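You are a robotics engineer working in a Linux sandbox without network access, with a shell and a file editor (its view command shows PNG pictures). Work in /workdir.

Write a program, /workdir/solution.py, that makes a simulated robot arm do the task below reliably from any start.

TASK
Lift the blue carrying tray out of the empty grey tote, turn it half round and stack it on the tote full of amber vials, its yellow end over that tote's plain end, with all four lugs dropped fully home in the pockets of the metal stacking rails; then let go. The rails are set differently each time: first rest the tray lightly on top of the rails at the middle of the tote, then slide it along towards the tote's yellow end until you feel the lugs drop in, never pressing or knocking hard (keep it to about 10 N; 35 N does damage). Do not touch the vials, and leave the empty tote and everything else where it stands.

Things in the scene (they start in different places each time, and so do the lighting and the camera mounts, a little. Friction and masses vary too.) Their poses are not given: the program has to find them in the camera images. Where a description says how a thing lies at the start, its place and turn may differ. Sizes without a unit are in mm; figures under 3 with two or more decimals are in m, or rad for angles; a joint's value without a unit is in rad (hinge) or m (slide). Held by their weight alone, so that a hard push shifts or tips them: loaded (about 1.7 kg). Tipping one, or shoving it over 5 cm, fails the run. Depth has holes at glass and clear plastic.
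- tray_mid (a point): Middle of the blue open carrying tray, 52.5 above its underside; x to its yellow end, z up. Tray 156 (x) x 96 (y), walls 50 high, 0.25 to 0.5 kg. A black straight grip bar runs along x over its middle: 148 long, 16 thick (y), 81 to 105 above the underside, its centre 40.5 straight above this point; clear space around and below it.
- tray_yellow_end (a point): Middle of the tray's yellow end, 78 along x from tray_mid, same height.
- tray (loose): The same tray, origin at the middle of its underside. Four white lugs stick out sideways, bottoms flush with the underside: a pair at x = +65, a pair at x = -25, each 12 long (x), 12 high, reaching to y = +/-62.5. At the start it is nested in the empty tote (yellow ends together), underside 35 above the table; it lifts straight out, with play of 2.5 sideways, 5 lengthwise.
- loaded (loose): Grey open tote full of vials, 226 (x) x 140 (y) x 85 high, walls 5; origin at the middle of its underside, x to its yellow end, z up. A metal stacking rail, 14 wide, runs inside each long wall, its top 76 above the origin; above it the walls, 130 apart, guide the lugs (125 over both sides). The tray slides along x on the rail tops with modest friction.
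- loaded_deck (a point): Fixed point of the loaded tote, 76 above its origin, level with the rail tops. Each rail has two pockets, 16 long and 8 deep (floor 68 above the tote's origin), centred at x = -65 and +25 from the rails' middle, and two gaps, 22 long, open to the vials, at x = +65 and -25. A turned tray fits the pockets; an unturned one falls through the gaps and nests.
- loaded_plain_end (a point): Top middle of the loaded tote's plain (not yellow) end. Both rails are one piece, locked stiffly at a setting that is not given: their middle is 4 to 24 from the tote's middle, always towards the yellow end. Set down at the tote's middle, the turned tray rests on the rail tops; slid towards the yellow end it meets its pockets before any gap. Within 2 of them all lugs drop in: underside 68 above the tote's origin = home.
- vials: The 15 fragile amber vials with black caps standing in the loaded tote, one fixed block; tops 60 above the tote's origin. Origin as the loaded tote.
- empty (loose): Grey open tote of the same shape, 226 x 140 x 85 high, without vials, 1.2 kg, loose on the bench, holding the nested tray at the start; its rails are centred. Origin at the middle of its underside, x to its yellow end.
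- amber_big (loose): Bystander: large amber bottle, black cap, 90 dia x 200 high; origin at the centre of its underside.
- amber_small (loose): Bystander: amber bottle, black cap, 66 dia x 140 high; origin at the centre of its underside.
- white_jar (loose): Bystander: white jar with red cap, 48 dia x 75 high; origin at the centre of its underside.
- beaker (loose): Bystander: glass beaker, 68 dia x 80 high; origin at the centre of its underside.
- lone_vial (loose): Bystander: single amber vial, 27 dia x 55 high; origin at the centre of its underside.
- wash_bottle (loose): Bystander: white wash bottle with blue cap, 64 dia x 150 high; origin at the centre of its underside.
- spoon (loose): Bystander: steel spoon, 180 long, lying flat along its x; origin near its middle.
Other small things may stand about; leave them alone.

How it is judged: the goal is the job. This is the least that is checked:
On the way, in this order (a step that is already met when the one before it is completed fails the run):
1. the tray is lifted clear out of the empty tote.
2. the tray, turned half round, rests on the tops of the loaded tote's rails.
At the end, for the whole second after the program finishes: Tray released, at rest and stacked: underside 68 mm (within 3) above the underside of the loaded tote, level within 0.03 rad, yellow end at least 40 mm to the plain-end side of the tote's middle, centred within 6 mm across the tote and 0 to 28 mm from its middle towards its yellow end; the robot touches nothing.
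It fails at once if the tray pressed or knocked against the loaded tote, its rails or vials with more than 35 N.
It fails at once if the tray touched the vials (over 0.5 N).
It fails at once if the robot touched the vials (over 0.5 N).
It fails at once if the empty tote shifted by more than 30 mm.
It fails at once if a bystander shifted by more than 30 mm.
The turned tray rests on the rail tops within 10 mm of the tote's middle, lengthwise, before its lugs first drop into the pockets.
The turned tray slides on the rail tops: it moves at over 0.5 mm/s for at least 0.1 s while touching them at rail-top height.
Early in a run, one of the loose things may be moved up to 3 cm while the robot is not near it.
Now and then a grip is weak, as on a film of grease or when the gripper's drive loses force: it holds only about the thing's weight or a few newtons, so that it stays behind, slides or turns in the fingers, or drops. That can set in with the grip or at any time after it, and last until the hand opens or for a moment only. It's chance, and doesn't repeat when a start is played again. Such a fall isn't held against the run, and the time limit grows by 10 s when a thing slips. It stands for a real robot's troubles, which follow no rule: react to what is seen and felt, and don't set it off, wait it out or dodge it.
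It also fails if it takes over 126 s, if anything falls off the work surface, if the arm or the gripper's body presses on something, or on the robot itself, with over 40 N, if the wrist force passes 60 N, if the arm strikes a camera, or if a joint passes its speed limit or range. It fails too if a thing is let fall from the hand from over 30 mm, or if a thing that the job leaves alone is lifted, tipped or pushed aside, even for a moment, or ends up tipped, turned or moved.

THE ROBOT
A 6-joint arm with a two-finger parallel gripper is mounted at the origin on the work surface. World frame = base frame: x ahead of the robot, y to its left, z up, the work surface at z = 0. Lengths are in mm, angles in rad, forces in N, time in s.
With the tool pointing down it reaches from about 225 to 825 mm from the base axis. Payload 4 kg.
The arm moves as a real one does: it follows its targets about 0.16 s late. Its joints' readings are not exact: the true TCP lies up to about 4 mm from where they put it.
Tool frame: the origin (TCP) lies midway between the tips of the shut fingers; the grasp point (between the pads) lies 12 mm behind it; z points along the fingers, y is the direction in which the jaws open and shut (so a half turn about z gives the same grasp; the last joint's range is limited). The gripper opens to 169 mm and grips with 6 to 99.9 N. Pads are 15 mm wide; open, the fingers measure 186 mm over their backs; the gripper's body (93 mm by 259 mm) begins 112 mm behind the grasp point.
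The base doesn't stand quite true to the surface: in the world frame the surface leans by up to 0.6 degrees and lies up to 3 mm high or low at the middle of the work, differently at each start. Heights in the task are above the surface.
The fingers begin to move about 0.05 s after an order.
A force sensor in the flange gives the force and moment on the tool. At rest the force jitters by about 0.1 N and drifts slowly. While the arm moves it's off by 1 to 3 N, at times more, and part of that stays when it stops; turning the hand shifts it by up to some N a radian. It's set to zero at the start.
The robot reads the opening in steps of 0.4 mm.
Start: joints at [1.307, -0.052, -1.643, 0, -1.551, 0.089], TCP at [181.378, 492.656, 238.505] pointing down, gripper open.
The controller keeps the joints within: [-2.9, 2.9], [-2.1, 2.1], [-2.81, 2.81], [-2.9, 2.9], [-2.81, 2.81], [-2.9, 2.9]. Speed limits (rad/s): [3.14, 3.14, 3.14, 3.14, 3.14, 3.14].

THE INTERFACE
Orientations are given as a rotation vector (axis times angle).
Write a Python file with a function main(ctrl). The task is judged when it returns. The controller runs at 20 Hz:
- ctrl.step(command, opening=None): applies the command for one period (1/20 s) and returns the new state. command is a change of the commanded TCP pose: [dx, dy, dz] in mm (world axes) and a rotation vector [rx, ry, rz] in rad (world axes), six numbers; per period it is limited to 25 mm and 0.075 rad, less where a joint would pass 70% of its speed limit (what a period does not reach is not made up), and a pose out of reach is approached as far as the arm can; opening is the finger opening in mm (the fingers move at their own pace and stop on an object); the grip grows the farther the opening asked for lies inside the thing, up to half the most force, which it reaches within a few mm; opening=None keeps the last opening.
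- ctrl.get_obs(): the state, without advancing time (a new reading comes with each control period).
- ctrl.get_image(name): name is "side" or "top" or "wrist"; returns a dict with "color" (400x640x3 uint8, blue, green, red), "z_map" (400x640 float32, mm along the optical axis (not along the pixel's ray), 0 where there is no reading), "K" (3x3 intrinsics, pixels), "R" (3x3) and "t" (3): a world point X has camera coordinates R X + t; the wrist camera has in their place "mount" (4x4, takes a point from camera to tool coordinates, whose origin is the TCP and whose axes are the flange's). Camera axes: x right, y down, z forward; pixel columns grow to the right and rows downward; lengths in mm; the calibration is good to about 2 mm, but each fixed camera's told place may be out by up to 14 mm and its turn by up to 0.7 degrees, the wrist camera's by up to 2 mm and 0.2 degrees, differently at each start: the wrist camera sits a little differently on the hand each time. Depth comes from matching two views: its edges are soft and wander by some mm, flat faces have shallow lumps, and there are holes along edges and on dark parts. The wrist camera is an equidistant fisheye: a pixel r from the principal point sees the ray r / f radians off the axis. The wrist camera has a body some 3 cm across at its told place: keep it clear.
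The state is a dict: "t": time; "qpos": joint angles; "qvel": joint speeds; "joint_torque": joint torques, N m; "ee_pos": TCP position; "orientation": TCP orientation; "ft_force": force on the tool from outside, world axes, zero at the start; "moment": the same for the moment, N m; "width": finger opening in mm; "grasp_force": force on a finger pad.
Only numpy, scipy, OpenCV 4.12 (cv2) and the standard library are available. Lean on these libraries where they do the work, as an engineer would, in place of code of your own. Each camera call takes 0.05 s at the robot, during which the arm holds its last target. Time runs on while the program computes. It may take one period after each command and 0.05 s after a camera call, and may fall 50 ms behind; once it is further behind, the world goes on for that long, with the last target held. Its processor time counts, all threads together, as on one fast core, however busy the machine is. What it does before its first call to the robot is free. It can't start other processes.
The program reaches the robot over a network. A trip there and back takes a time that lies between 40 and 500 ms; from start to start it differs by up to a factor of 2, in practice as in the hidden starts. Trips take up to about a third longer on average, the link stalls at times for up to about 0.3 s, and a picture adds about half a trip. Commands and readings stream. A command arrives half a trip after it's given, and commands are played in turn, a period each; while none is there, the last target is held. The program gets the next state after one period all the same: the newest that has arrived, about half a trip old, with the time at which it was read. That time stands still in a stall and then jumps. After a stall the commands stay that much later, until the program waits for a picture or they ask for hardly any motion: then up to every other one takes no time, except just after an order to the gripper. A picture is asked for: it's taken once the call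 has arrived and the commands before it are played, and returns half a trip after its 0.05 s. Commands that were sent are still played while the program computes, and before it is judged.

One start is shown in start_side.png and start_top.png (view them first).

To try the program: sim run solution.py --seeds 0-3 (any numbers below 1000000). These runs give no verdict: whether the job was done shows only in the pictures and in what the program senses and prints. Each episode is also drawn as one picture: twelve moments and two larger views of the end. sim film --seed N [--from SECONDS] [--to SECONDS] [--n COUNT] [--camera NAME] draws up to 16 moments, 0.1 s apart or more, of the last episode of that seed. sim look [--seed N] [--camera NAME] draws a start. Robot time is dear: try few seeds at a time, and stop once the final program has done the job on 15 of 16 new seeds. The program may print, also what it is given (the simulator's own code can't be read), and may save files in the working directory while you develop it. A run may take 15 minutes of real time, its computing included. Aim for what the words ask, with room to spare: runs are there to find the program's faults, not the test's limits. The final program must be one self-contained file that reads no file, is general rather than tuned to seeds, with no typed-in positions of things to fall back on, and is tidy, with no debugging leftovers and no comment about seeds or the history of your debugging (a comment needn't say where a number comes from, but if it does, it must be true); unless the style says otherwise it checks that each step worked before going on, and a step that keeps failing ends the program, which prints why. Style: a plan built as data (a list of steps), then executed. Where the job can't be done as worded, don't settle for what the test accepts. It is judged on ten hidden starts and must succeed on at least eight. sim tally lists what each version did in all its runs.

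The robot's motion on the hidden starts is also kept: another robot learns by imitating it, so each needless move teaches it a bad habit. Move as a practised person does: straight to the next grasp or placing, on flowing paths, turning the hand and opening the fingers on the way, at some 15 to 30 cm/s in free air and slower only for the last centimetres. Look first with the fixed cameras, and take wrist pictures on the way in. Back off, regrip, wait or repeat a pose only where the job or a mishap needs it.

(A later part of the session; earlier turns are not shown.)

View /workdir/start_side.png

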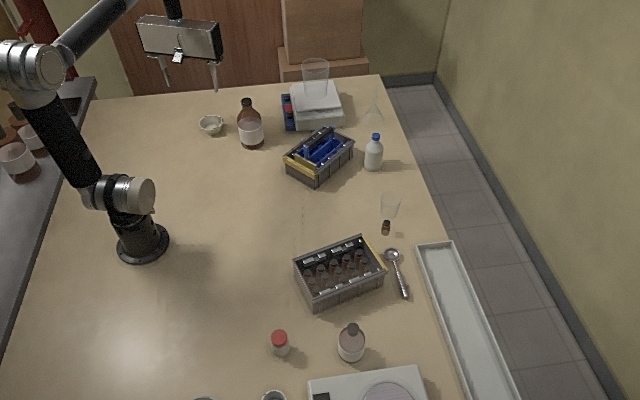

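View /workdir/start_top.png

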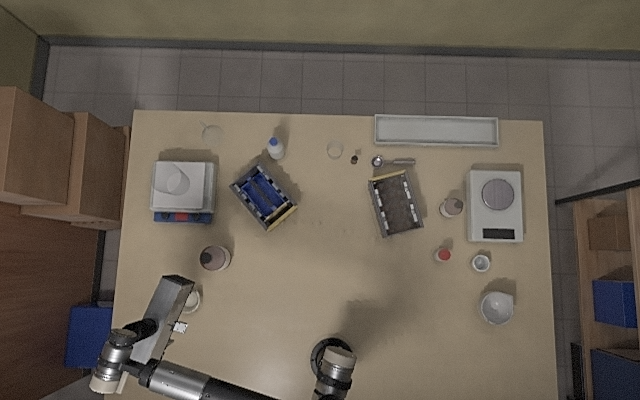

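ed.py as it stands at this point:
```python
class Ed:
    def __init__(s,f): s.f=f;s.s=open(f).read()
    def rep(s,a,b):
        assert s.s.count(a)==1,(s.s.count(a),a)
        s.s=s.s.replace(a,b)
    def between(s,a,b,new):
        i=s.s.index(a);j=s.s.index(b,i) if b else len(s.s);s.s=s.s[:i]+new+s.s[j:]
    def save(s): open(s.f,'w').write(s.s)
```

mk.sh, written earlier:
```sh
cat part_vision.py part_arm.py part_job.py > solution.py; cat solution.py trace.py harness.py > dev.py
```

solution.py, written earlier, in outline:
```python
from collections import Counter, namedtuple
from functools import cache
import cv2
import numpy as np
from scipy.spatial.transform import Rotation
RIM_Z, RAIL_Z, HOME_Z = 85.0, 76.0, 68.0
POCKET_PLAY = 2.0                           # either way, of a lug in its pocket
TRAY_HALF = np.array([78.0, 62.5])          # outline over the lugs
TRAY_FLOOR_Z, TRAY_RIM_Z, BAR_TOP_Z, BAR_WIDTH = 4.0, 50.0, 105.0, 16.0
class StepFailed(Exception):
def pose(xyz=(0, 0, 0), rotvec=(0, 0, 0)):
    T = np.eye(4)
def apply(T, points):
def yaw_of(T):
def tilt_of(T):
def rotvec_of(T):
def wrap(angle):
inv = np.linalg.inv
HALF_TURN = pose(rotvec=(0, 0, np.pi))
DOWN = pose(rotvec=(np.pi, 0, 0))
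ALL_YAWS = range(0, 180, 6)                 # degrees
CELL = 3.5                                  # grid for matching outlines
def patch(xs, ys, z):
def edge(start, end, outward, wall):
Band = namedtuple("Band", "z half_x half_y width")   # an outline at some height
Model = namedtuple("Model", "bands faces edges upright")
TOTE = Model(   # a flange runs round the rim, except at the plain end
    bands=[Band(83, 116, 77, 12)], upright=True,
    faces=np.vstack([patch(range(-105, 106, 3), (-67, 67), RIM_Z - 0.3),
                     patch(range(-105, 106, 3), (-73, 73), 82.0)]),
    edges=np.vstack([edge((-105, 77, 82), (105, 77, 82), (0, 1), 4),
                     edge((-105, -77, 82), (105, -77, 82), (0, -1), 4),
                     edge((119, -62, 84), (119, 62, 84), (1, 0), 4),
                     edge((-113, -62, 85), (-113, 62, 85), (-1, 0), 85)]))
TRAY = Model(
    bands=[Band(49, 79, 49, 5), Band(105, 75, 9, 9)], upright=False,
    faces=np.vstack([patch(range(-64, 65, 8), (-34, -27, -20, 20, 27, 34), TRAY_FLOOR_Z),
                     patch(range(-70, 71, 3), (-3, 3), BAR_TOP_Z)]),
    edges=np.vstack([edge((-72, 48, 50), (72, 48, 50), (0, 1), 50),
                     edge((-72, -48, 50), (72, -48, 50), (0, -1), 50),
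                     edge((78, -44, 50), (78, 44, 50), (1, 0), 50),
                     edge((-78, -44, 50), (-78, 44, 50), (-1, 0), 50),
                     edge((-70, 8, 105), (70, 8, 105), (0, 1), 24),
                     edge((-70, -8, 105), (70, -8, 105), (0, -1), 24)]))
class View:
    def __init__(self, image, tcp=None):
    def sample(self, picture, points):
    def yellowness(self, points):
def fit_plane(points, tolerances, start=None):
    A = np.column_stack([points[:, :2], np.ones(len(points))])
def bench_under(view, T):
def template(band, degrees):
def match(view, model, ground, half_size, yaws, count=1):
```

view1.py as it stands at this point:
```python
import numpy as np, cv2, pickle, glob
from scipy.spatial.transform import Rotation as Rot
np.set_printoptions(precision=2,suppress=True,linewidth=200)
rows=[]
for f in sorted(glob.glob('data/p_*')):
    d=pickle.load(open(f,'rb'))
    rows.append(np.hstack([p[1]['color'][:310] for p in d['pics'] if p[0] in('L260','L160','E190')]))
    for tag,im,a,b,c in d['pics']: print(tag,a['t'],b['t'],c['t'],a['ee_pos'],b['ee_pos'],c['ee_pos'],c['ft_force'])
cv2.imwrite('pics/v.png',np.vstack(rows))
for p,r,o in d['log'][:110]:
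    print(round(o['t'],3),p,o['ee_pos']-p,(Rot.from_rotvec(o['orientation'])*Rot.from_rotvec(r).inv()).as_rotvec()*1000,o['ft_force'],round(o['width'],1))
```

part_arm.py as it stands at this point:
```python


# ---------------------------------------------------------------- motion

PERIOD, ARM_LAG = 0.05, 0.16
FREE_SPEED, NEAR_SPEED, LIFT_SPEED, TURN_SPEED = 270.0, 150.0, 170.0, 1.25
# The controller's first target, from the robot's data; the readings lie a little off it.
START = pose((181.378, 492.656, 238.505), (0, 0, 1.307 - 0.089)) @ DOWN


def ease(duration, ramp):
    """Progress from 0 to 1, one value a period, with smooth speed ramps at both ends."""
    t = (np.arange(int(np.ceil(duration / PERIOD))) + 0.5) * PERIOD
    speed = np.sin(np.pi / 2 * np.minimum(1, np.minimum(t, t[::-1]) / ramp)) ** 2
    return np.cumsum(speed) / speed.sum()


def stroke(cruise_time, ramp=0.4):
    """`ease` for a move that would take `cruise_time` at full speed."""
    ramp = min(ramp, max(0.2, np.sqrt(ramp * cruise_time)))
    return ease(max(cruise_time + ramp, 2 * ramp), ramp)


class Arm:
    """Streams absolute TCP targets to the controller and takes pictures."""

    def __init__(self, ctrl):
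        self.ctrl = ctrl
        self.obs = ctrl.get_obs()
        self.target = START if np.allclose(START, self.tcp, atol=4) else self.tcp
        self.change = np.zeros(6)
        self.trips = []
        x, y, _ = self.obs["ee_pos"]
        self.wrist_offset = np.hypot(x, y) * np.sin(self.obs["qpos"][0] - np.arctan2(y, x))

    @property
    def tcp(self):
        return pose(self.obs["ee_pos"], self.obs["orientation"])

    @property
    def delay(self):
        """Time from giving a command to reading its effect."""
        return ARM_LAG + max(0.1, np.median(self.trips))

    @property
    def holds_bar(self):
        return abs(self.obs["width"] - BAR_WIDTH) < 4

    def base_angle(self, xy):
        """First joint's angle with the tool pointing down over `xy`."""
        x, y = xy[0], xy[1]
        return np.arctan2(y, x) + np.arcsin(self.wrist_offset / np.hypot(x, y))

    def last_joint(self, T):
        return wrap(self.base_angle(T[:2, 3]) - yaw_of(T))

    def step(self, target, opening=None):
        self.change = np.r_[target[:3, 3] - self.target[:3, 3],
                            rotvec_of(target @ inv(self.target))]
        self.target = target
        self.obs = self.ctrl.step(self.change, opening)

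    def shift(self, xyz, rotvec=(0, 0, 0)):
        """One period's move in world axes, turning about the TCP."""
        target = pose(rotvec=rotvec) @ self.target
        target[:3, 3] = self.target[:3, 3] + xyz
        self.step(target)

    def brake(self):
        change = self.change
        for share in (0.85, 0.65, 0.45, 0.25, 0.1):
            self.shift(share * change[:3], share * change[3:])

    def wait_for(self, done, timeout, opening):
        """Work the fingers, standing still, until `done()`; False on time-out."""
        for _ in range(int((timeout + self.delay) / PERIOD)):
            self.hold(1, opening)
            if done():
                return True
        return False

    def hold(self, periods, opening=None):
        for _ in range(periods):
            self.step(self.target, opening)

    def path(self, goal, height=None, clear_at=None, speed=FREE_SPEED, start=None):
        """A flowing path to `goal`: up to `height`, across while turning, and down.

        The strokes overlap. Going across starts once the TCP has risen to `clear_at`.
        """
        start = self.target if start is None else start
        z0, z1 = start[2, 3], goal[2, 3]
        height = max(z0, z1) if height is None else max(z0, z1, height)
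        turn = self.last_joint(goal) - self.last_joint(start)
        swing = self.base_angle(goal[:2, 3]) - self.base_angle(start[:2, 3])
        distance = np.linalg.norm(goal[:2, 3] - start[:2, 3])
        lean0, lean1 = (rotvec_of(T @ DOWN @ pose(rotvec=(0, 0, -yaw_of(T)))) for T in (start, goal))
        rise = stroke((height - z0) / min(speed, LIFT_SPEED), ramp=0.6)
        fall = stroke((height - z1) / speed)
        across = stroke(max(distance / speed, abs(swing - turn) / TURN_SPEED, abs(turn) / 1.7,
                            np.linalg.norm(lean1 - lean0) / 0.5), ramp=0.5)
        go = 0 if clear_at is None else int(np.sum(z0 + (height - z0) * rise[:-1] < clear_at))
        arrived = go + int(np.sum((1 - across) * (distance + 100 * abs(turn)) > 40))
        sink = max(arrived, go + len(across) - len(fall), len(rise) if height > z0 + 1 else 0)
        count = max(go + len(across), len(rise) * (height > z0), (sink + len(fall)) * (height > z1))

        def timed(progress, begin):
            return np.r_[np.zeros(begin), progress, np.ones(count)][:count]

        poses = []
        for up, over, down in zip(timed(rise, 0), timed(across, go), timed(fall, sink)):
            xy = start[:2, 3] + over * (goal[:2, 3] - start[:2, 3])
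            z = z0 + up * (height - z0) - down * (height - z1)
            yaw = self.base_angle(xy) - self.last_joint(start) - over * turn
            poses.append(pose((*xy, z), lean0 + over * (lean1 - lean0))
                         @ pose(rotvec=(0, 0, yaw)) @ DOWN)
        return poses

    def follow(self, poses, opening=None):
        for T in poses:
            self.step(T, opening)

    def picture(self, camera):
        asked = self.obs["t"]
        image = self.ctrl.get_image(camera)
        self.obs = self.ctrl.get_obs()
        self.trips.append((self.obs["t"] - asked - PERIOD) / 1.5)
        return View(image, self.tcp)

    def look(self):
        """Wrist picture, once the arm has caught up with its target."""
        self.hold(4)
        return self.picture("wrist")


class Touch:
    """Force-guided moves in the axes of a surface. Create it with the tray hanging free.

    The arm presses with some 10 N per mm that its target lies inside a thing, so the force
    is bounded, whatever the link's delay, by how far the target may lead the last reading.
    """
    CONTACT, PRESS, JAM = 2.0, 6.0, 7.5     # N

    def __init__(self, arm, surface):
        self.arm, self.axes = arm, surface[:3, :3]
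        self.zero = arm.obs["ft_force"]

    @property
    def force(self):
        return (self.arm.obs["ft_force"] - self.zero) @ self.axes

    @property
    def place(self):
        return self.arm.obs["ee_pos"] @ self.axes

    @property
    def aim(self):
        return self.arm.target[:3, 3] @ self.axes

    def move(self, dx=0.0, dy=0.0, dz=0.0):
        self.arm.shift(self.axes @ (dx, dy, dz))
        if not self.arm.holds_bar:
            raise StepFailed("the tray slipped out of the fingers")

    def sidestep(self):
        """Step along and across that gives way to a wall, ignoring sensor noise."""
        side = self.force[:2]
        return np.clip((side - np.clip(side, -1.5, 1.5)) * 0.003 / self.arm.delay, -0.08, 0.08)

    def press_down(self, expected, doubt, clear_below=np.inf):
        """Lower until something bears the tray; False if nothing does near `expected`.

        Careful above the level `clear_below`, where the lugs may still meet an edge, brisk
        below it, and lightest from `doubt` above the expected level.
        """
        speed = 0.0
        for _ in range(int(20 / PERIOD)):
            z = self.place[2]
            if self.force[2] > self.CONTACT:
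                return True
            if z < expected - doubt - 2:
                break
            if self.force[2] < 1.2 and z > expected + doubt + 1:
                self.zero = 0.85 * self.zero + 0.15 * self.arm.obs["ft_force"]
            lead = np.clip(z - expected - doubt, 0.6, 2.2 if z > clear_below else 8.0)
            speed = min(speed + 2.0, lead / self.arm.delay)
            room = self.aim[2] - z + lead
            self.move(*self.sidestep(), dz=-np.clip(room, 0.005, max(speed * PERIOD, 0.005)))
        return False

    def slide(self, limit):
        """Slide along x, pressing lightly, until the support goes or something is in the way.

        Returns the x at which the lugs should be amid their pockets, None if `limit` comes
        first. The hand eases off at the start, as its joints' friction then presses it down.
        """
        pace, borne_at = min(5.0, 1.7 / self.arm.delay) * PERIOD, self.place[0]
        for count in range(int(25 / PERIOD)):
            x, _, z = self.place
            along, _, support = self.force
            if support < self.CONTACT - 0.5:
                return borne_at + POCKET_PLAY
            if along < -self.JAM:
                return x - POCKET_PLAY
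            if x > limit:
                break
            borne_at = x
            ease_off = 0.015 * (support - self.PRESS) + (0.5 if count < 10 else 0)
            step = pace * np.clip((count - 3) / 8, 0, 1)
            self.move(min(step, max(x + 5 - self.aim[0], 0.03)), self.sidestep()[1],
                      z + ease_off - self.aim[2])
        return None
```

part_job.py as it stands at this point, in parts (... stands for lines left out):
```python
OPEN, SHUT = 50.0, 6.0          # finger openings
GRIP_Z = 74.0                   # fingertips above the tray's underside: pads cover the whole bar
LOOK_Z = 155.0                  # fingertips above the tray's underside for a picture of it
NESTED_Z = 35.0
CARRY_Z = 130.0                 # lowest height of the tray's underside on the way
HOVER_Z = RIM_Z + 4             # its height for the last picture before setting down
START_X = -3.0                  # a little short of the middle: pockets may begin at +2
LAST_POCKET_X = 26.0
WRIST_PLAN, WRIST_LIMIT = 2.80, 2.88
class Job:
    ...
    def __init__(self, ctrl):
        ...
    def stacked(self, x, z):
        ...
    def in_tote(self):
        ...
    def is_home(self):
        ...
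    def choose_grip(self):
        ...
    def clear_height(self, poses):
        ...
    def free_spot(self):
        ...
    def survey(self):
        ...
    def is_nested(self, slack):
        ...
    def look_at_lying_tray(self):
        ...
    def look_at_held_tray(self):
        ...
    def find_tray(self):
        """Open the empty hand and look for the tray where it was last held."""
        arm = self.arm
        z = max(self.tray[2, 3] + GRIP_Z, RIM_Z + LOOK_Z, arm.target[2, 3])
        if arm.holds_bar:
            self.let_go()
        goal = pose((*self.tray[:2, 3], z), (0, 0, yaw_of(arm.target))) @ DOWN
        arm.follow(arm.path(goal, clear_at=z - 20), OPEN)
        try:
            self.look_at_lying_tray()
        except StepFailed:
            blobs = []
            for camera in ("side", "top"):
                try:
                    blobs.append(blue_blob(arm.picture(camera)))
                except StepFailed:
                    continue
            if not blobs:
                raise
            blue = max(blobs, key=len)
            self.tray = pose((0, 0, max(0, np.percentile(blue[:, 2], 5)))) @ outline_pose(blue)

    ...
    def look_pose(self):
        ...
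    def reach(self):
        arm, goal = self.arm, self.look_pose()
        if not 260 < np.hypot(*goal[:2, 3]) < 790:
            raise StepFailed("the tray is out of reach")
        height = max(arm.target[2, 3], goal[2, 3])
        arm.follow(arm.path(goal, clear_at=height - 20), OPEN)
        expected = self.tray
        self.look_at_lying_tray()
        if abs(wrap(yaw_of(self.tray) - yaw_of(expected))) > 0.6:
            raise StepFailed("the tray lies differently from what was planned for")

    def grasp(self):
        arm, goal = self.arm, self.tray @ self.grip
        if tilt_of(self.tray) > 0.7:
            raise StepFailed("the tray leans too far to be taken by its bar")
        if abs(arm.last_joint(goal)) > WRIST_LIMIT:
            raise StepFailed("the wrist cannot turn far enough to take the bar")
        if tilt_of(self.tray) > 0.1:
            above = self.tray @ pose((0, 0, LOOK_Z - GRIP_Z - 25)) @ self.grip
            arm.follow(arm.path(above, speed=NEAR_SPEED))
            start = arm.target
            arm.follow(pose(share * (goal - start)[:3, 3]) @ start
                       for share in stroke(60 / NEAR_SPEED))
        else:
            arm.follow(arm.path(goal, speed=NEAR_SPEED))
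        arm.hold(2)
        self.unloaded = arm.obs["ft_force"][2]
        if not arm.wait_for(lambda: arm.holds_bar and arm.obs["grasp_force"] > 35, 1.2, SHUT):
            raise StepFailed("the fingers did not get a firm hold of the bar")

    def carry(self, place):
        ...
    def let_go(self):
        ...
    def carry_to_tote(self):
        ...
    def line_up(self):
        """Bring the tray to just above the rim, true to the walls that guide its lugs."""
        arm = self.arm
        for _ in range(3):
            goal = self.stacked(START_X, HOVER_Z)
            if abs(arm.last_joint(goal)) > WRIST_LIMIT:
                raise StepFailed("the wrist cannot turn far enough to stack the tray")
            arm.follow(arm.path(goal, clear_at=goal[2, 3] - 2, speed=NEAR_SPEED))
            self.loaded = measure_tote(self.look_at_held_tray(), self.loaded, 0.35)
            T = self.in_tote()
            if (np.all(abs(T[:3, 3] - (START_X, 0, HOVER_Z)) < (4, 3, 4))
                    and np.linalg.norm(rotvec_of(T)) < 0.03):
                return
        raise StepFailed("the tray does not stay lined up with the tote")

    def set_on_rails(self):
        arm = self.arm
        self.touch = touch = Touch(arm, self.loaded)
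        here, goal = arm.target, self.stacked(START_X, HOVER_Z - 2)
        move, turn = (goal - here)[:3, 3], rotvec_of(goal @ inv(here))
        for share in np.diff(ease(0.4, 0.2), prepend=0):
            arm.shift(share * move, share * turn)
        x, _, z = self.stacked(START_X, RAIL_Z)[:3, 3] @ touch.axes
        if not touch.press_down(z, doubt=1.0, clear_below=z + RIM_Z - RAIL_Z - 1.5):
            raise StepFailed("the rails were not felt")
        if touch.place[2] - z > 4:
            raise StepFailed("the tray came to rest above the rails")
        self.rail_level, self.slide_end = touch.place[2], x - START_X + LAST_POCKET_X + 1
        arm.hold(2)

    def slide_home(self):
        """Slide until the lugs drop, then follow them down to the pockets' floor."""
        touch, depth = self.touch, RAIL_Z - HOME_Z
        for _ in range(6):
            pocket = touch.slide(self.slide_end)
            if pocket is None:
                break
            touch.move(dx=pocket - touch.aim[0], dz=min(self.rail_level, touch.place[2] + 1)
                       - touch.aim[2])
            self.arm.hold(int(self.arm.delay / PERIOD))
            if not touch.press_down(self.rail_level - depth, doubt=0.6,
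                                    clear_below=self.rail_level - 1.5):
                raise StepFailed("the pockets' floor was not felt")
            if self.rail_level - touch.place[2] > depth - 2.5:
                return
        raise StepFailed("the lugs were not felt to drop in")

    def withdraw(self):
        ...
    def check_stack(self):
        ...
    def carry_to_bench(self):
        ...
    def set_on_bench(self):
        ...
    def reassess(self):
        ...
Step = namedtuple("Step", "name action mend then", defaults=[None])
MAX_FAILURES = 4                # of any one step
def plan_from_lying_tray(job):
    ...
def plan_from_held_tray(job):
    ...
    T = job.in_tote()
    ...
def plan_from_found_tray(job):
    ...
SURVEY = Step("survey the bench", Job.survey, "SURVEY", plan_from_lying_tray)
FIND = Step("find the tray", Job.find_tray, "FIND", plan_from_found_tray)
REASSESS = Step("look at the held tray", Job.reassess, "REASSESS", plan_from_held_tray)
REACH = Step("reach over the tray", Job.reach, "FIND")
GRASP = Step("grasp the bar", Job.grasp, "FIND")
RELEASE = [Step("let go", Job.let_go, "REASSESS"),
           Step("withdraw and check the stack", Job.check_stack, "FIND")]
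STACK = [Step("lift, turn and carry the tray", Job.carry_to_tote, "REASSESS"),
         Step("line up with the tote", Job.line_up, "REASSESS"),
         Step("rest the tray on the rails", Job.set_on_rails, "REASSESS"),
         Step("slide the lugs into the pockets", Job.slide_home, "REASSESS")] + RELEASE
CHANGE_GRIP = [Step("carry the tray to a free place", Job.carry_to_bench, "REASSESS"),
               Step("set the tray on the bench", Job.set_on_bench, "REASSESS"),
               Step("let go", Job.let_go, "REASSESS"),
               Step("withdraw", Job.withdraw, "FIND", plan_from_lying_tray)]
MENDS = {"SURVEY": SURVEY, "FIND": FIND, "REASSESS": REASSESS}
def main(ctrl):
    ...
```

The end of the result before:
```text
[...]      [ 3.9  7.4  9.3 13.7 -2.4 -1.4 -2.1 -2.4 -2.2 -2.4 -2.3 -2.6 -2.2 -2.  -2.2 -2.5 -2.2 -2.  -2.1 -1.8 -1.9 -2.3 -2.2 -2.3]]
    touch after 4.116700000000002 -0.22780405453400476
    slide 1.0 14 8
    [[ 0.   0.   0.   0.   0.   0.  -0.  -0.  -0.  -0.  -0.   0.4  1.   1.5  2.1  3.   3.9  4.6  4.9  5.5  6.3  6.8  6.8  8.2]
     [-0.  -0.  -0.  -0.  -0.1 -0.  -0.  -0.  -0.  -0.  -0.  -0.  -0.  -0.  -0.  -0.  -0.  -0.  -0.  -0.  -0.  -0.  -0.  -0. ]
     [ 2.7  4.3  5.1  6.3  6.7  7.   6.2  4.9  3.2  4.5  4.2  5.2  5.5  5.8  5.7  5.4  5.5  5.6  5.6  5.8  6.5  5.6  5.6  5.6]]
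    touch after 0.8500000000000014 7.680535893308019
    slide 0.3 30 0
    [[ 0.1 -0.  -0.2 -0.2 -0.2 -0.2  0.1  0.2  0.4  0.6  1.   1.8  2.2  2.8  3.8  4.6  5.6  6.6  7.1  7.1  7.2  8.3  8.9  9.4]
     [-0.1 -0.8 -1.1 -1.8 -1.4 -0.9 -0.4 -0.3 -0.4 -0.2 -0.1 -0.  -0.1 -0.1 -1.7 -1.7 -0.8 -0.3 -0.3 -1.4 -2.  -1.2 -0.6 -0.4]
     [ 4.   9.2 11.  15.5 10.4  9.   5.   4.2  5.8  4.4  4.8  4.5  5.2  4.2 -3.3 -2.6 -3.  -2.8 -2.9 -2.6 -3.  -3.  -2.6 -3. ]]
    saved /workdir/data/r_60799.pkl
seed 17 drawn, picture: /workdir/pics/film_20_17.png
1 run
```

```bash
cd /workdir; cat > t5.py <<'E'
import pickle,sys,cv2
from solution import *
np.set_printoptions(precision=2,suppress=True,linewidth=200)
def s(T): return np.r_[T[:3,3],np.degrees(Rotation.from_matrix(T[:3,:3]).as_euler('xyz'))]
d=pickle.load(open(sys.argv[1],'rb'));e,l,_=survey_totes(View(d['pics'][0][1]));out=[]
for n,im,o,k in d['pics'][2:]:
    v=View(im,pose(o['ee_pos'],o['orientation']));T=measure_tote(v,l,0);U=measure_tray(v);print(o['t'],o['qpos'],o['qvel'],'\n  ',s(T),s(inv(T)@U@HALF_TURN))
    for nm,M,X,k in (('tote',TOTE,T,[70,70,41,41]),('tray',TRAY,U,[48,48,29,29,46,46])):
        eo=edge_offsets(v,X,M.edges,5);k=np.cumsum([0]+k);print('   ',nm,[(round(float(np.nanmean(eo[k[i]:k[i+1]])),2),int(np.isfinite(eo[k[i]:k[i+1]]).sum())) for i in range(len(k)-1)])
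    z=(inv(T)@U)[2,3]
    for zz in (85,z+12):
        X,Y=np.meshgrid(np.arange(130,-130,-.3),np.arange(90,-90,-.3),indexing='ij');a=v.sample(v.color,apply(T,np.dstack([X,Y,0*X+zz])))[0].copy()
        for y in ((65,-65,77,-77) if zz==85 else (62.5,-62.5)):a[::6,int(round((90-y)/.3))]=(0,0,255)
        out.append(a)
cv2.imwrite('pics/v.png',np.hstack(out[2:4]))
E
python t5.py data/r_60799.pkl 2>/dev/null; sim film --seed 17 --from 13 --to 30 --n 12 --camera wrist
```

View /workdir/pics/v.png

```text
12.2583 [ 0.28  0.31 -1.31 -0.   -1.52 -2.79] [ 0.  0.  0. -0.  0.  0.] 
   [634.7  115.4    6.6    0.78   0.04  -4.65] [ 17.03  28.94 123.69  -0.46  -0.01   0.55]
    tote [(0.81, 15), (0.12, 70), (nan, 0), (0.06, 41)]
    tray [(-0.05, 37), (0.02, 37), (-0.0, 29), (nan, 0), (-0.13, 21), (-0.26, 23)]
13.9833 [ 0.25  0.24 -1.45  0.01 -1.44 -2.82] [-0.01 -0.   -0.    0.    0.    0.  ] 
   [635.33 118.03   7.49   0.91  -0.17  -4.31] [-3.12 -1.89 88.35 -0.19  0.19 -0.44]
    tote [(0.74, 60), (0.68, 59), (nan, 0), (0.0, 41)]
    tray [(-0.24, 40), (-0.07, 39), (0.01, 27), (nan, 0), (0.03, 18), (-0.28, 22)]
picture: /workdir/pics/part_1_17.png
```

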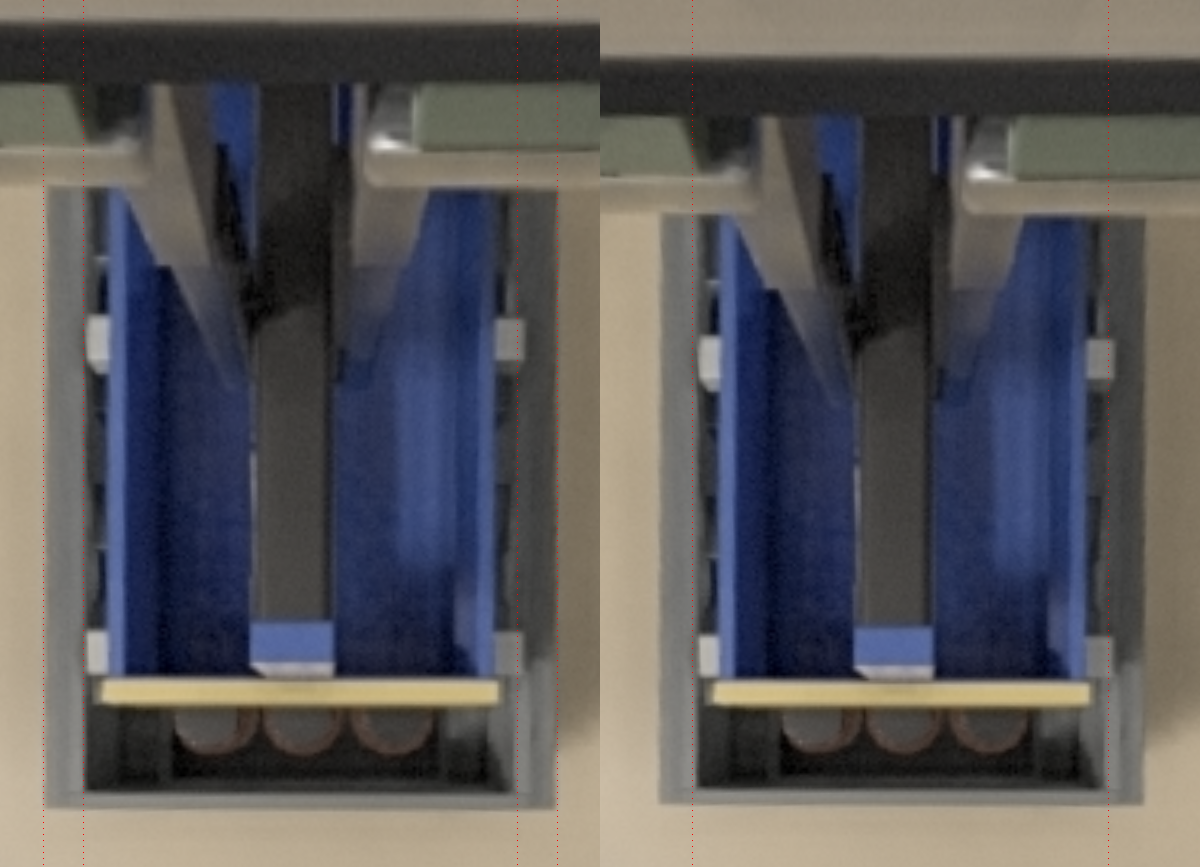

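```bash
cd /workdir; cat > exp.py <<'E'
def s(T): return np.r_[T[:3,3],np.degrees(Rotation.from_matrix(T[:3,:3]).as_euler('xyz'))]
def main(ctrl):
    job=Job(ctrl);arm=job.arm
    job.survey();L=job.loaded
    base=L@pose((0,0,165))@DOWN
    arm.follow(arm.path(base),16);q0=None
    for d in ((0,0,0),(0,0,0),(0,-.5,0),(0,-1,0),(0,-2,0),(0,-4,0),(0,-3.5,0),(0,-3,0),(0,-2,0),(0,0,0),(0,20,0),(0,0,0),(0,0,0),(0,0,-6),(2,0,-6),(4,0,-6),(3,0,-6),(0,0,-6)):
        arm.follow(arm.path(L@pose(d)@inv(L)@base,speed=150));arm.hold(6)
        T=measure_tote(arm.look(),L,0)
        if q0 is None:q0=arm.obs['qpos'];T0=T
        print(d,'read',(inv(L)@arm.tcp)[:3,3]-(0,0,165),'dq',(arm.obs['qpos']-q0)*1000,'true-read',-s(inv(T0)@T@pose((0,0,85)))+(0,0,85,0,0,0))
E
(sed '/^def main/,$d' solution.py; cat exp.py harness.py) > probe3.py; sim run probe3.py --seeds 16-17
```

```text
seed 16: ran (32.66 s, 0.28 s of it while the program computed)
  peaks (forces smoothed over 0.04 s; joint_speed as a share of its limit): {'wrist_N': 1.95, 'joint_speed': 0.22}
  printed:
    (0, 0, 0) read [-0.02 -0.12  0.01] dq [0. 0. 0. 0. 0. 0.] true-read [-0.  0.  0. -0.  0. -0.]
    (0, 0, 0) read [-0.01 -0.07  0.01] dq [ 0.1  -0.   -0.01 -0.    0.    0.  ] true-read [ 0.07  0.19 -0.02  0.    0.01  0.06]
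    (0, -0.5, 0) read [-0.11 -0.4  -0.15] dq [-0.69  0.27 -0.    0.24  0.   -0.81] true-read [-0.18  0.56  0.   -0.01  0.01  0.03]
    (0, -1, 0) read [-0.24 -0.97 -0.28] dq [-1.74  0.51 -0.01  0.24  0.01 -1.72] true-read [ 0.13  0.17 -0.13 -0.    0.01  0.08]
    (0, -2, 0) read [ 0.   -1.99 -0.01] dq [-3.52  1.03  1.05  0.24 -0.02 -3.52] true-read [ 0.    0.3  -0.07  0.    0.02  0.05]
    (0, -4, 0) read [ 0.01 -4.   -0.  ] dq [-7.1   2.07  2.13  0.24 -0.03 -7.1 ] true-read [-0.04  0.35 -0.03  0.    0.01 -0.02]
    (0, -3.5, 0) read [ 0.09 -3.63 -0.  ] dq [-6.43  2.07  2.13  0.24 -0.03 -6.24] true-read [-0.03  0.12 -0.06 -0.    0.01 -0.05]
    (0, -3, 0) read [ 0.23 -3.02 -0.  ] dq [-5.3   2.07  2.13  0.24 -0.03 -5.31] true-read [ 0.16  0.27 -0.05 -0.    0.    0.09]
    (0, -2, 0) read [ 0.01 -1.99  0.  ] dq [-3.51  1.02  1.06  0.24  0.   -3.52] true-read [ 0.02  0.09 -0.04 -0.    0.01  0.02]
    (0, 0, 0) read [-0.    0.01 -0.  ] dq [ 0.07 -0.   -0.01  0.24  0.    0.07] true-read [ 0.    0.22 -0.08 -0.    0.01 -0.02]
    (0, 20, 0) read [-0.11 19.45 -0.03] dq [34.86 -9.33 -9.59  0.59  0.24 36.09] true-read [ 0.1   0.58 -0.02 -0.    0.01  0.03]
    (0, 0, 0) read [ 0.16 -0.61  0.01] dq [-0.58  0.01 -0.04 -0.37  0.71  0.13] true-read [-0.12 -0.25 -0.02 -0.02  0.01 -0.02]
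    (0, 0, 0) read [ 0.02  0.04 -0.01] dq [ 0.14  0.02 -0.01  0.22  0.04  0.08] true-read [ 0.22  0.2  -0.05 -0.    0.01  0.01]
    (0, 0, -6) read [ 0.03  0.04 -5.99] dq [ 0.15  2.44 -8.65  0.21 11.08  0.08] true-read [ 0.14  0.21  0.09 -0.    0.    0.01]
    (2, 0, -6) read [ 2.11 -0.01 -6.04] dq [ 0.53  7.18 -3.84  0.21 11.31  0.47] true-read [-0.21  0.07 -0.12 -0.    0.02  0.17]
    (4, 0, -6) read [ 4.03  0.   -6.  ] dq [ 0.98 11.97  1.2   0.21 10.85  0.97] true-read [ 0.1   0.13 -0.09 -0.   -0.01  0.07]
    (3, 0, -6) read [ 3.1   0.12 -5.93] dq [ 0.98  9.59 -1.13  0.22 10.87  0.96] true-read [ 0.31  0.19  0.11 -0.01 -0.   -0.01]
    (0, 0, -6) read [-0.05  0.06 -6.02] dq [ 0.04  2.4  -8.71  0.4  10.97  0.07] true-read [ 0.1   0.15 -0.11 -0.    0.    0.02]
    saved /workdir/data/r_55212.pkl
seed 17: ran (36.24 s, 0.23 s of it while the program computed)
  peaks (forces smoothed over 0.04 s; joint_speed as a share of its limit): {'wrist_N': 2.32, 'joint_speed': 0.17}
  printed:
    (0, 0, 0) read [ 0.03 -0.08 -0.  ] dq [0. 0. 0. 0. 0. 0.] true-read [-0. -0.  0. -0.  0.  0.]
    (0, 0, 0) read [ 0.02 -0.08 -0.01] dq [-0.   -0.   -0.   -0.    0.   -0.01] true-read [-0.02  0.07 -0.07  0.01  0.01 -0.04]
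    (0, -0.5, 0) read [ 0.04 -0.51 -0.24] dq [-0.63 -0.   -0.45 -0.    0.23 -0.75] true-read [-0.    0.13 -0.02  0.01  0.02 -0.04]
    (0, -1, 0) read [ 0.03 -0.98 -0.03] dq [-1.32 -0.69 -0.86 -0.    0.23 -1.48] true-read [-0.11  0.06 -0.25  0.    0.02 -0.07]
    (0, -2, 0) read [-0.01 -2.    0.  ] dq [-2.79 -1.44 -1.69 -0.    0.23 -2.94] true-read [-0.1   0.21 -0.11  0.01  0.02 -0.07]
    (0, -4, 0) read [-0. -4. -0.] dq [-5.73 -2.85 -3.36 -0.    0.52 -5.88] true-read [-0.13  0.15 -0.08  0.01  0.02 -0.04]
    (0, -3.5, 0) read [-0.1  -3.66  0.  ] dq [-5.18 -2.86 -3.36 -0.    0.52 -5.18] true-read [-0.12 -0.13 -0.1   0.01  0.    0.02]
    (0, -3, 0) read [ 0.02 -2.98 -0.03] dq [-4.25 -2.16 -2.59 -0.    0.52 -4.41] true-read [-0.14  0.17 -0.04  0.01  0.02  0.  ]
    (0, -2, 0) read [ 0.09 -1.95 -0.  ] dq [-2.78 -1.43 -1.69  0.    0.51 -2.95] true-read [-0.12  0.18 -0.05  0.01 -0.   -0.05]
    (0, 0, 0) read [-0.01  0.01 -0.  ] dq [ 0.15 -0.01 -0.01  0.    0.   -0.01] true-read [-0.09  0.08 -0.07  0.01  0.02 -0.07]
    (0, 20, 0) read [-0.21 20.55 -0.  ] dq [29.87 15.01 17.85  0.22 -2.82 28.92] true-read [-0.1   0.27 -0.03  0.01 -0.01 -0.01]
    (0, 0, 0) read [0.02 0.53 0.11] dq [ 1.28 -0.03  0.11 -0.63  0.27 -0.02] true-read [-0.13  0.11 -0.08  0.01 -0.   -0.14]
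    (0, 0, 0) read [ 0.06 -0.02 -0.05] dq [ 0.08 -0.03 -0.12 -0.04  0.27 -0.02] true-read [-0.17  0.03 -0.07  0.    0.02 -0.04]
    (0, 0, -6) read [ 0.02 -0.04 -5.98] dq [ 0.09  2.03 -8.7  -0.03 10.77 -0.02] true-read [ 0.15  0.18  0.33  0.02 -0.02 -0.12]
    (2, 0, -6) read [ 2.05  0.01 -6.02] dq [-0.99  6.75 -3.17 -0.04 10.05 -1.14] true-read [ 0.13  0.29 -0.1   0.02 -0.02 -0.06]
    (4, 0, -6) read [ 3.98  0.03 -6.  ] dq [-2.12 11.43  2.43  0.1   8.99 -2.27] true-read [-0.16  0.06 -0.02  0.01  0.01 -0.09]
    (3, 0, -6) read [ 2.96 -0.33 -5.97] dq [-2.09  9.12 -0.24  0.1   8.99 -1.74] true-read [-0.06  0.13 -0.14  0.01  0.   -0.03]
    (0, 0, -6) read [-0.02  0.05 -6.01] dq [ 0.15  2.06 -8.7   0.1  10.76 -0.02] true-read [-0.28  0.14 -0.07  0.02 -0.   -0.01]
    saved /workdir/data/r_60799.pkl
seed 16 drawn, picture: /workdir/pics/film_22_16.png
seed 17 drawn, picture: /workdir/pics/film_22_17.png
2 run
```

```bash
cd /workdir; python - <<'E'
from ed import Ed
e=Ed('part_arm.py')
e.rep("    def path(self, goal, height=None, clear_at=None, speed=FREE_SPEED, start=None):","    def path(self, goal, height=None, clear_at=None, speed=FREE_SPEED, start=None, calm=False):")
e.rep('''has risen to `clear_at`.
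''','''has risen to `clear_at`.
        A `calm` path ends with a long descent, in which the arm stops swaying for a picture.
''')
e.rep("        fall = stroke((height - z1) / speed)\n","        fall = stroke((height - z1) / speed)\n        if calm:\n            fall = ease(max(1.5, len(fall) * PERIOD), 0.75)\n")
e.rep("        count = max(go + len(across), len(rise) * (height > z0), (sink + len(fall)) * (height > z1))\n","        count = max(go + len(across), len(rise) * (height > z0),\n                    (sink + len(fall)) * (height > z1 or calm))\n")
e.rep("CONTACT, PRESS, JAM = 2.0, 6.0, 7.5","CONTACT, PRESS, JAM = 2.0, 7.0, 7.5")
e.between("        pace, borne_at",None,'''        pace = min(6.0, 2.0 / self.arm.delay) * PERIOD
        borne_at, _, level = self.place
        for count in range(int(30 / PERIOD)):
            x, _, z = self.place
            along, _, support = self.force
            if support > self.CONTACT:
                borne_at, level = x, z
            elif z < level - 0.6 or count * PERIOD > 1.3 + self.arm.delay:
                return borne_at + POCKET_PLAY
            if along < -self.JAM:
                return x - POCKET_PLAY
            if x > limit:
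                break
            ease_off = 0.015 * (support - self.PRESS) + (1.2 if count < 12 else 0)
            step = pace * np.clip((count - 4) / 8, 0, 1)
            self.move(min(step, max(x + 5 - self.aim[0], 0.03)), self.sidestep()[1],
                      level + ease_off - self.aim[2])
        return None
''')
e.save()
e=Ed('part_job.py')
e.rep("doubt=1.0, clear","doubt=1.3, clear")
e.rep("arm.follow(arm.path(goal, clear_at=height - 20), OPEN)","arm.follow(arm.path(goal, clear_at=height - 20, calm=True), OPEN)")
e.rep("arm.follow(arm.path(goal, clear_at=z - 20), OPEN)","arm.follow(arm.path(goal, clear_at=z - 20, calm=True), OPEN)")
e.rep("clear_at=goal[2, 3] - 2, speed=NEAR_SPEED))","clear_at=goal[2, 3] - 2, speed=NEAR_SPEED, calm=True))")
e.rep("        arm.hold(2)\n\n    def slide_home","\n    def slide_home")
e.save()
e=Ed('trace.py')
e.rep("+(' pull","+' L %s'%_s(job.loaded)[[0,1,2,5]]+(' pull")
e.save()
E
sh mk.sh; sim run dev.py --seeds 17-22 | grep -v -e survey -e 'let go' -e drawn
```

```text
seed 17: ran (40.66 s, 0.56 s of it while the program computed)
  peaks (forces smoothed over 0.04 s; joint_speed as a share of its limit): {'wrist_N': 4.55, 'joint_speed': 0.34}
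  printed:
      5.9 reach ove tray [ 505.02 -143.82   39.89    0.7    -0.24    5.07] loaded [622.87 143.47  -4.  ] [0.74, 0.71]
      8.0 grasp the q6 -0.29 delay 0.56 err [ 0.45 -0.55 -0.26] in tote [ 0.31 -0.06 34.8 ] 
     13.3 lift, tur rel [ 15.9   29.2  122.38  -0.26  -0.05   0.74] grip [ 0.31 -0.37 74.64  0.52 -0.03] L [634.96 115.52   6.87  -4.72] pull 4.1 [0.6, 0.56]
     15.9 line up w rel [-3.03  0.2  88.14 -0.07  0.25 -0.1 ] grip [ 0.53 -0.36 74.67  0.46  0.12] L [635.13 115.49   7.71  -4.58] [0.61, 0.72]
     22.7 rest the  Fmax [0.5  0.53 2.14] Fmin [-0.55 -0.71 -0.65] medz 0.0 at [-2.89 -0.1  75.57] 
     36.4 slide the Fmax [0.8  0.99 6.91] Fmin [-2.65 -0.98 -0.78] medz 4.5 at [22.23 -0.11 67.67] 
     39.0 withdraw  rel [22.26  0.14 67.61  0.27  0.1   0.22] grip [ 0.53 -0.36 74.67  0.46  0.12] L [634.8  115.79   8.28  -4.76] [0.74, 0.77]
    Tray stacked: 22.3 along, 0.1 across, underside 67.6 mm up.
    saved /workdir/data/r_60799.pkl
seed 18: ran (35.43 s, 0.54 s of it while the program computed)
  peaks (forces smoothed over 0.04 s; joint_speed as a share of its limit): {'wrist_N': 3.97, 'joint_speed': 0.46}
  printed:
      4.5 reach ove tray [419.66 267.86  40.21   0.46  -0.   -44.37] loaded [ 538.51 -209.99  -14.  ] [0.74, 0.69]
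      6.3 grasp the q6 -1.71 delay 0.53 err [-0.1   0.24 -0.31] in tote [-1.68 -0.25 34.93] 
     11.2 lift, tur rel [-19.49 -17.83 124.99  -0.3    0.62   0.71] grip [-0.25  0.13 74.33 -0.05 -0.1 ] L [ 533.38 -190.06    5.32  -14.87] pull 5.5 [0.62, 0.57]
     13.6 line up w rel [-2.9   0.55 88.39 -0.13  0.12 -0.33] grip [-0.26  0.08 74.29  0.09 -0.21] L [ 532.95 -190.75    6.    -14.61] [0.62, 0.76]
     19.4 rest the  Fmax [0.6  0.46 2.21] Fmin [-0.67 -0.57 -0.63] medz -0.0 at [-2.85  0.03 75.66] 
     31.3 slide the Fmax [0.84 0.73 6.81] Fmin [-2.4  -0.55 -1.01] medz 4.9 at [22.1   0.05 67.71] 
     33.8 withdraw  rel [21.99 -0.77 67.79 -0.25  0.1   0.01] grip [-0.26  0.08 74.29  0.09 -0.21] L [ 533.29 -190.17    6.37  -14.63] [0.73, 0.65]
    Tray stacked: 22.0 along, -0.8 across, underside 67.8 mm up.
    saved /workdir/data/r_50493.pkl
seed 19: ran (36.05 s, 0.55 s of it while the program computed)
  peaks (forces smoothed over 0.04 s; joint_speed as a share of its limit): {'wrist_N': 4.9, 'joint_speed': 0.51}
  printed:
      5.8 reach ove tray [590.14 137.71  36.14  -0.12  -0.42  70.48] loaded [ 566.51 -248.5   -14.  ] [0.72, 0.7]
      7.8 grasp the q6 2.21 delay 0.58 err [-0.51  0.02 -0.34] in tote [ 2.09  0.59 35.  ] 
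     12.3 lift, tur rel [-29.01   2.94 133.22  -0.69   0.34   0.58] grip [ 0.32  1.23 73.78  0.16 -0.05] L [ 566.31 -248.94   -2.69  -14.73] pull 5.1 [0.61, 0.56]
     14.7 line up w rel [-3.51  2.16 86.89  0.06  0.23  0.6 ] grip [ 0.29  1.26 73.81  0.15 -0.11] L [ 566.43 -251.26   -0.52  -15.3 ] [0.6, 0.72]
     20.7 rest the  Fmax [0.43 0.79 2.18] Fmin [-0.66 -0.32 -0.39] medz 0.2 at [-2.94 -0.1  76.18] 
     31.8 slide the Fmax [0.45 1.3  6.8 ] Fmin [-2.14 -0.58 -0.73] medz 3.4 at [16.08 -0.11 68.17] 
     34.4 withdraw  rel [17.02 -0.41 68.15 -0.01 -0.2   0.2 ] grip [ 0.29  1.26 73.81  0.15 -0.11] L [ 566.54 -250.55   -0.5   -15.6 ] [0.7, 0.63]
    Tray stacked: 17.0 along, -0.4 across, underside 68.1 mm up.
    saved /workdir/data/r_38703.pkl
seed 20: ran (33.58 s, 0.53 s of it while the program computed)
  peaks (forces smoothed over 0.04 s; joint_speed as a share of its limit): {'wrist_N': 5.06, 'joint_speed': 0.29}
  printed:
      5.5 reach ove tray [614.21 139.88  38.87   0.04  -0.33 -10.85] loaded [ 464.99 -342.95    2.  ] [0.74, 0.67]
      7.4 grasp the q6 0.49 delay 0.57 err [ 0.42  0.4  -0.33] in tote [ 1.56  0.01 34.92] 
     12.6 lift, tur rel [ 31.59  10.53 125.39   0.35   0.39   2.15] grip [-0.17 -0.07 74.37  0.24 -0.08] L [ 464.36 -352.35    4.5    -0.03] pull 6.1 [0.59, 0.59]
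     15.2 line up w rel [-3.05 -0.7  87.49  0.12  0.17 -1.  ] grip [-0.12 -0.11 74.37  0.25  0.01] L [ 464.56 -351.72    6.04    0.85] [0.6, 0.7]
     21.7 rest the  Fmax [0.66 0.64 2.37] Fmin [-0.52 -0.48 -1.03] medz -0.2 at [-2.86 -0.09 75.82] 
     29.2 slide the Fmax [0.72 0.89 6.87] Fmin [-1.55 -0.85 -0.89] medz 0.1 at [ 3.54 -0.19 67.82] 
     31.9 withdraw  rel [ 3.07  0.32 67.81  0.14  0.01  0.43] grip [-0.12 -0.11 74.37  0.25  0.01] L [ 464.78 -351.7     6.42    0.53] [0.73, 0.72]
    Tray stacked: 3.1 along, 0.3 across, underside 67.8 mm up.
    saved /workdir/data/r_10856.pkl
seed 21: ran (31.42 s, 0.52 s of it while the program computed)
  peaks (forces smoothed over 0.04 s; joint_speed as a share of its limit): {'wrist_N': 5.49, 'joint_speed': 0.25}
  printed:
      6.1 reach ove tray [ 569.44 -270.54   40.36   -0.03    0.21   30.19] loaded [677.42 259.17 -15.  ] [0.62, 0.61]
      7.9 grasp the q6 -0.89 delay 0.47 err [-0.27  0.19 -0.31] in tote [ 2.21 -1.41 34.93] 
     12.7 lift, tur rel [ 20.76  34.94 128.67   0.28  -0.62  -0.59] grip [-0.87  0.15 74.12  0.19 -0.08] L [673.72 223.46   1.84 -14.31] pull 5.7 [0.59, 0.55]
     15.3 line up w rel [-3.41 -2.01 88.63 -0.22 -0.08 -0.24] grip [-0.74  0.1  73.96  0.11 -0.26] L [675.71 225.59   2.45 -14.07] [0.61, 0.72]
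     20.3 rest the  Fmax [0.73 0.81 2.12] Fmin [-0.38 -0.42 -0.66] medz -0.1 at [-3.19 -0.   76.35] 
     27.5 slide the Fmax [0.66 0.44 5.73] Fmin [-1.67 -0.8  -0.74] medz 0.3 at [ 5.92 -0.07 68.39] 
     29.9 withdraw  rel [ 4.98  0.78 67.96  0.24  0.06  0.43] grip [-0.74  0.1  73.96  0.11 -0.26] L [675.53 225.43   2.84 -14.31] [0.73, 0.68]
    Tray stacked: 5.0 along, 0.8 across, underside 68.0 mm up.
    saved /workdir/data/r_49313.pkl
seed 22: ran (38.16 s, 0.6 s of it while the program computed)
  peaks (forces smoothed over 0.04 s; joint_speed as a share of its limit): {'wrist_N': 5.41, 'joint_speed': 0.53}
  printed:
      5.4 reach ove tray [438.36 216.16  34.92   0.35   0.1   90.73] loaded [625.98 -55.63   6.  ] [0.67, 0.69]
      7.2 grasp the q6 2.11 delay 0.54 err [-0.2 -0.3 -0.3] in tote [ 0.47  0.31 34.93] 
      9.2 lift, tur rel [-158.58  289.5    65.28   -0.4    -0.11  -95.14] grip [ 0.  0. 74. -0.  0.] L [625.98 -55.63   0.     6.  ] pull 4.4 
    'lift, turn and carry the tray' failed: the tray slipped out of the fingers.
      9.2 look at t rel [-158.58  289.5    65.28   -0.4    -0.11  -95.14] grip [ 0.  0. 74. -0.  0.] L [625.98 -55.63   0.     6.  ] 
     12.2 find the  tray [437.07 215.27  34.85   0.26   0.12  91.17] loaded [625.98 -55.63   6.  ] [0.73, 0.7]
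     14.4 grasp the q6 2.10 delay 0.50 err [-0.17 -0.68 -0.25] in tote [-0.17  1.59 34.99] 
     18.5 lift, tur rel [-45.34   6.03 130.33  -0.1   -0.11   0.58] grip [ 0.3  -0.07 74.3   0.19 -0.08] L [641.62 -60.34  -0.42   5.4 ] pull 6.7 [0.6, 0.68]
     21.1 line up w rel [-3.52 -0.14 88.32  0.11  0.12 -0.08] grip [ 0.26 -0.13 74.27  0.1  -0.09] L [642.25 -60.1    0.37   5.52] [0.61, 0.72]
     26.0 rest the  Fmax [0.57 0.92 2.01] Fmin [-0.57 -0.44 -0.47] medz 0.1 at [-2.96  0.02 75.99] 
     34.2 slide the Fmax [0.5  1.13 6.07] Fmin [-1.73 -0.48 -0.78] medz 1.6 at [ 9.88  0.03 67.99] 
     36.5 withdraw  rel [10.51 -0.25 67.91 -0.03 -0.16  0.31] grip [ 0.26 -0.13 74.27  0.1  -0.09] L [641.41 -59.51   0.68   5.19] [0.73, 0.67]
    Tray stacked: 10.5 along, -0.2 across, underside 67.9 mm up.
    saved /workdir/data/r_58621.pkl
6 run
```

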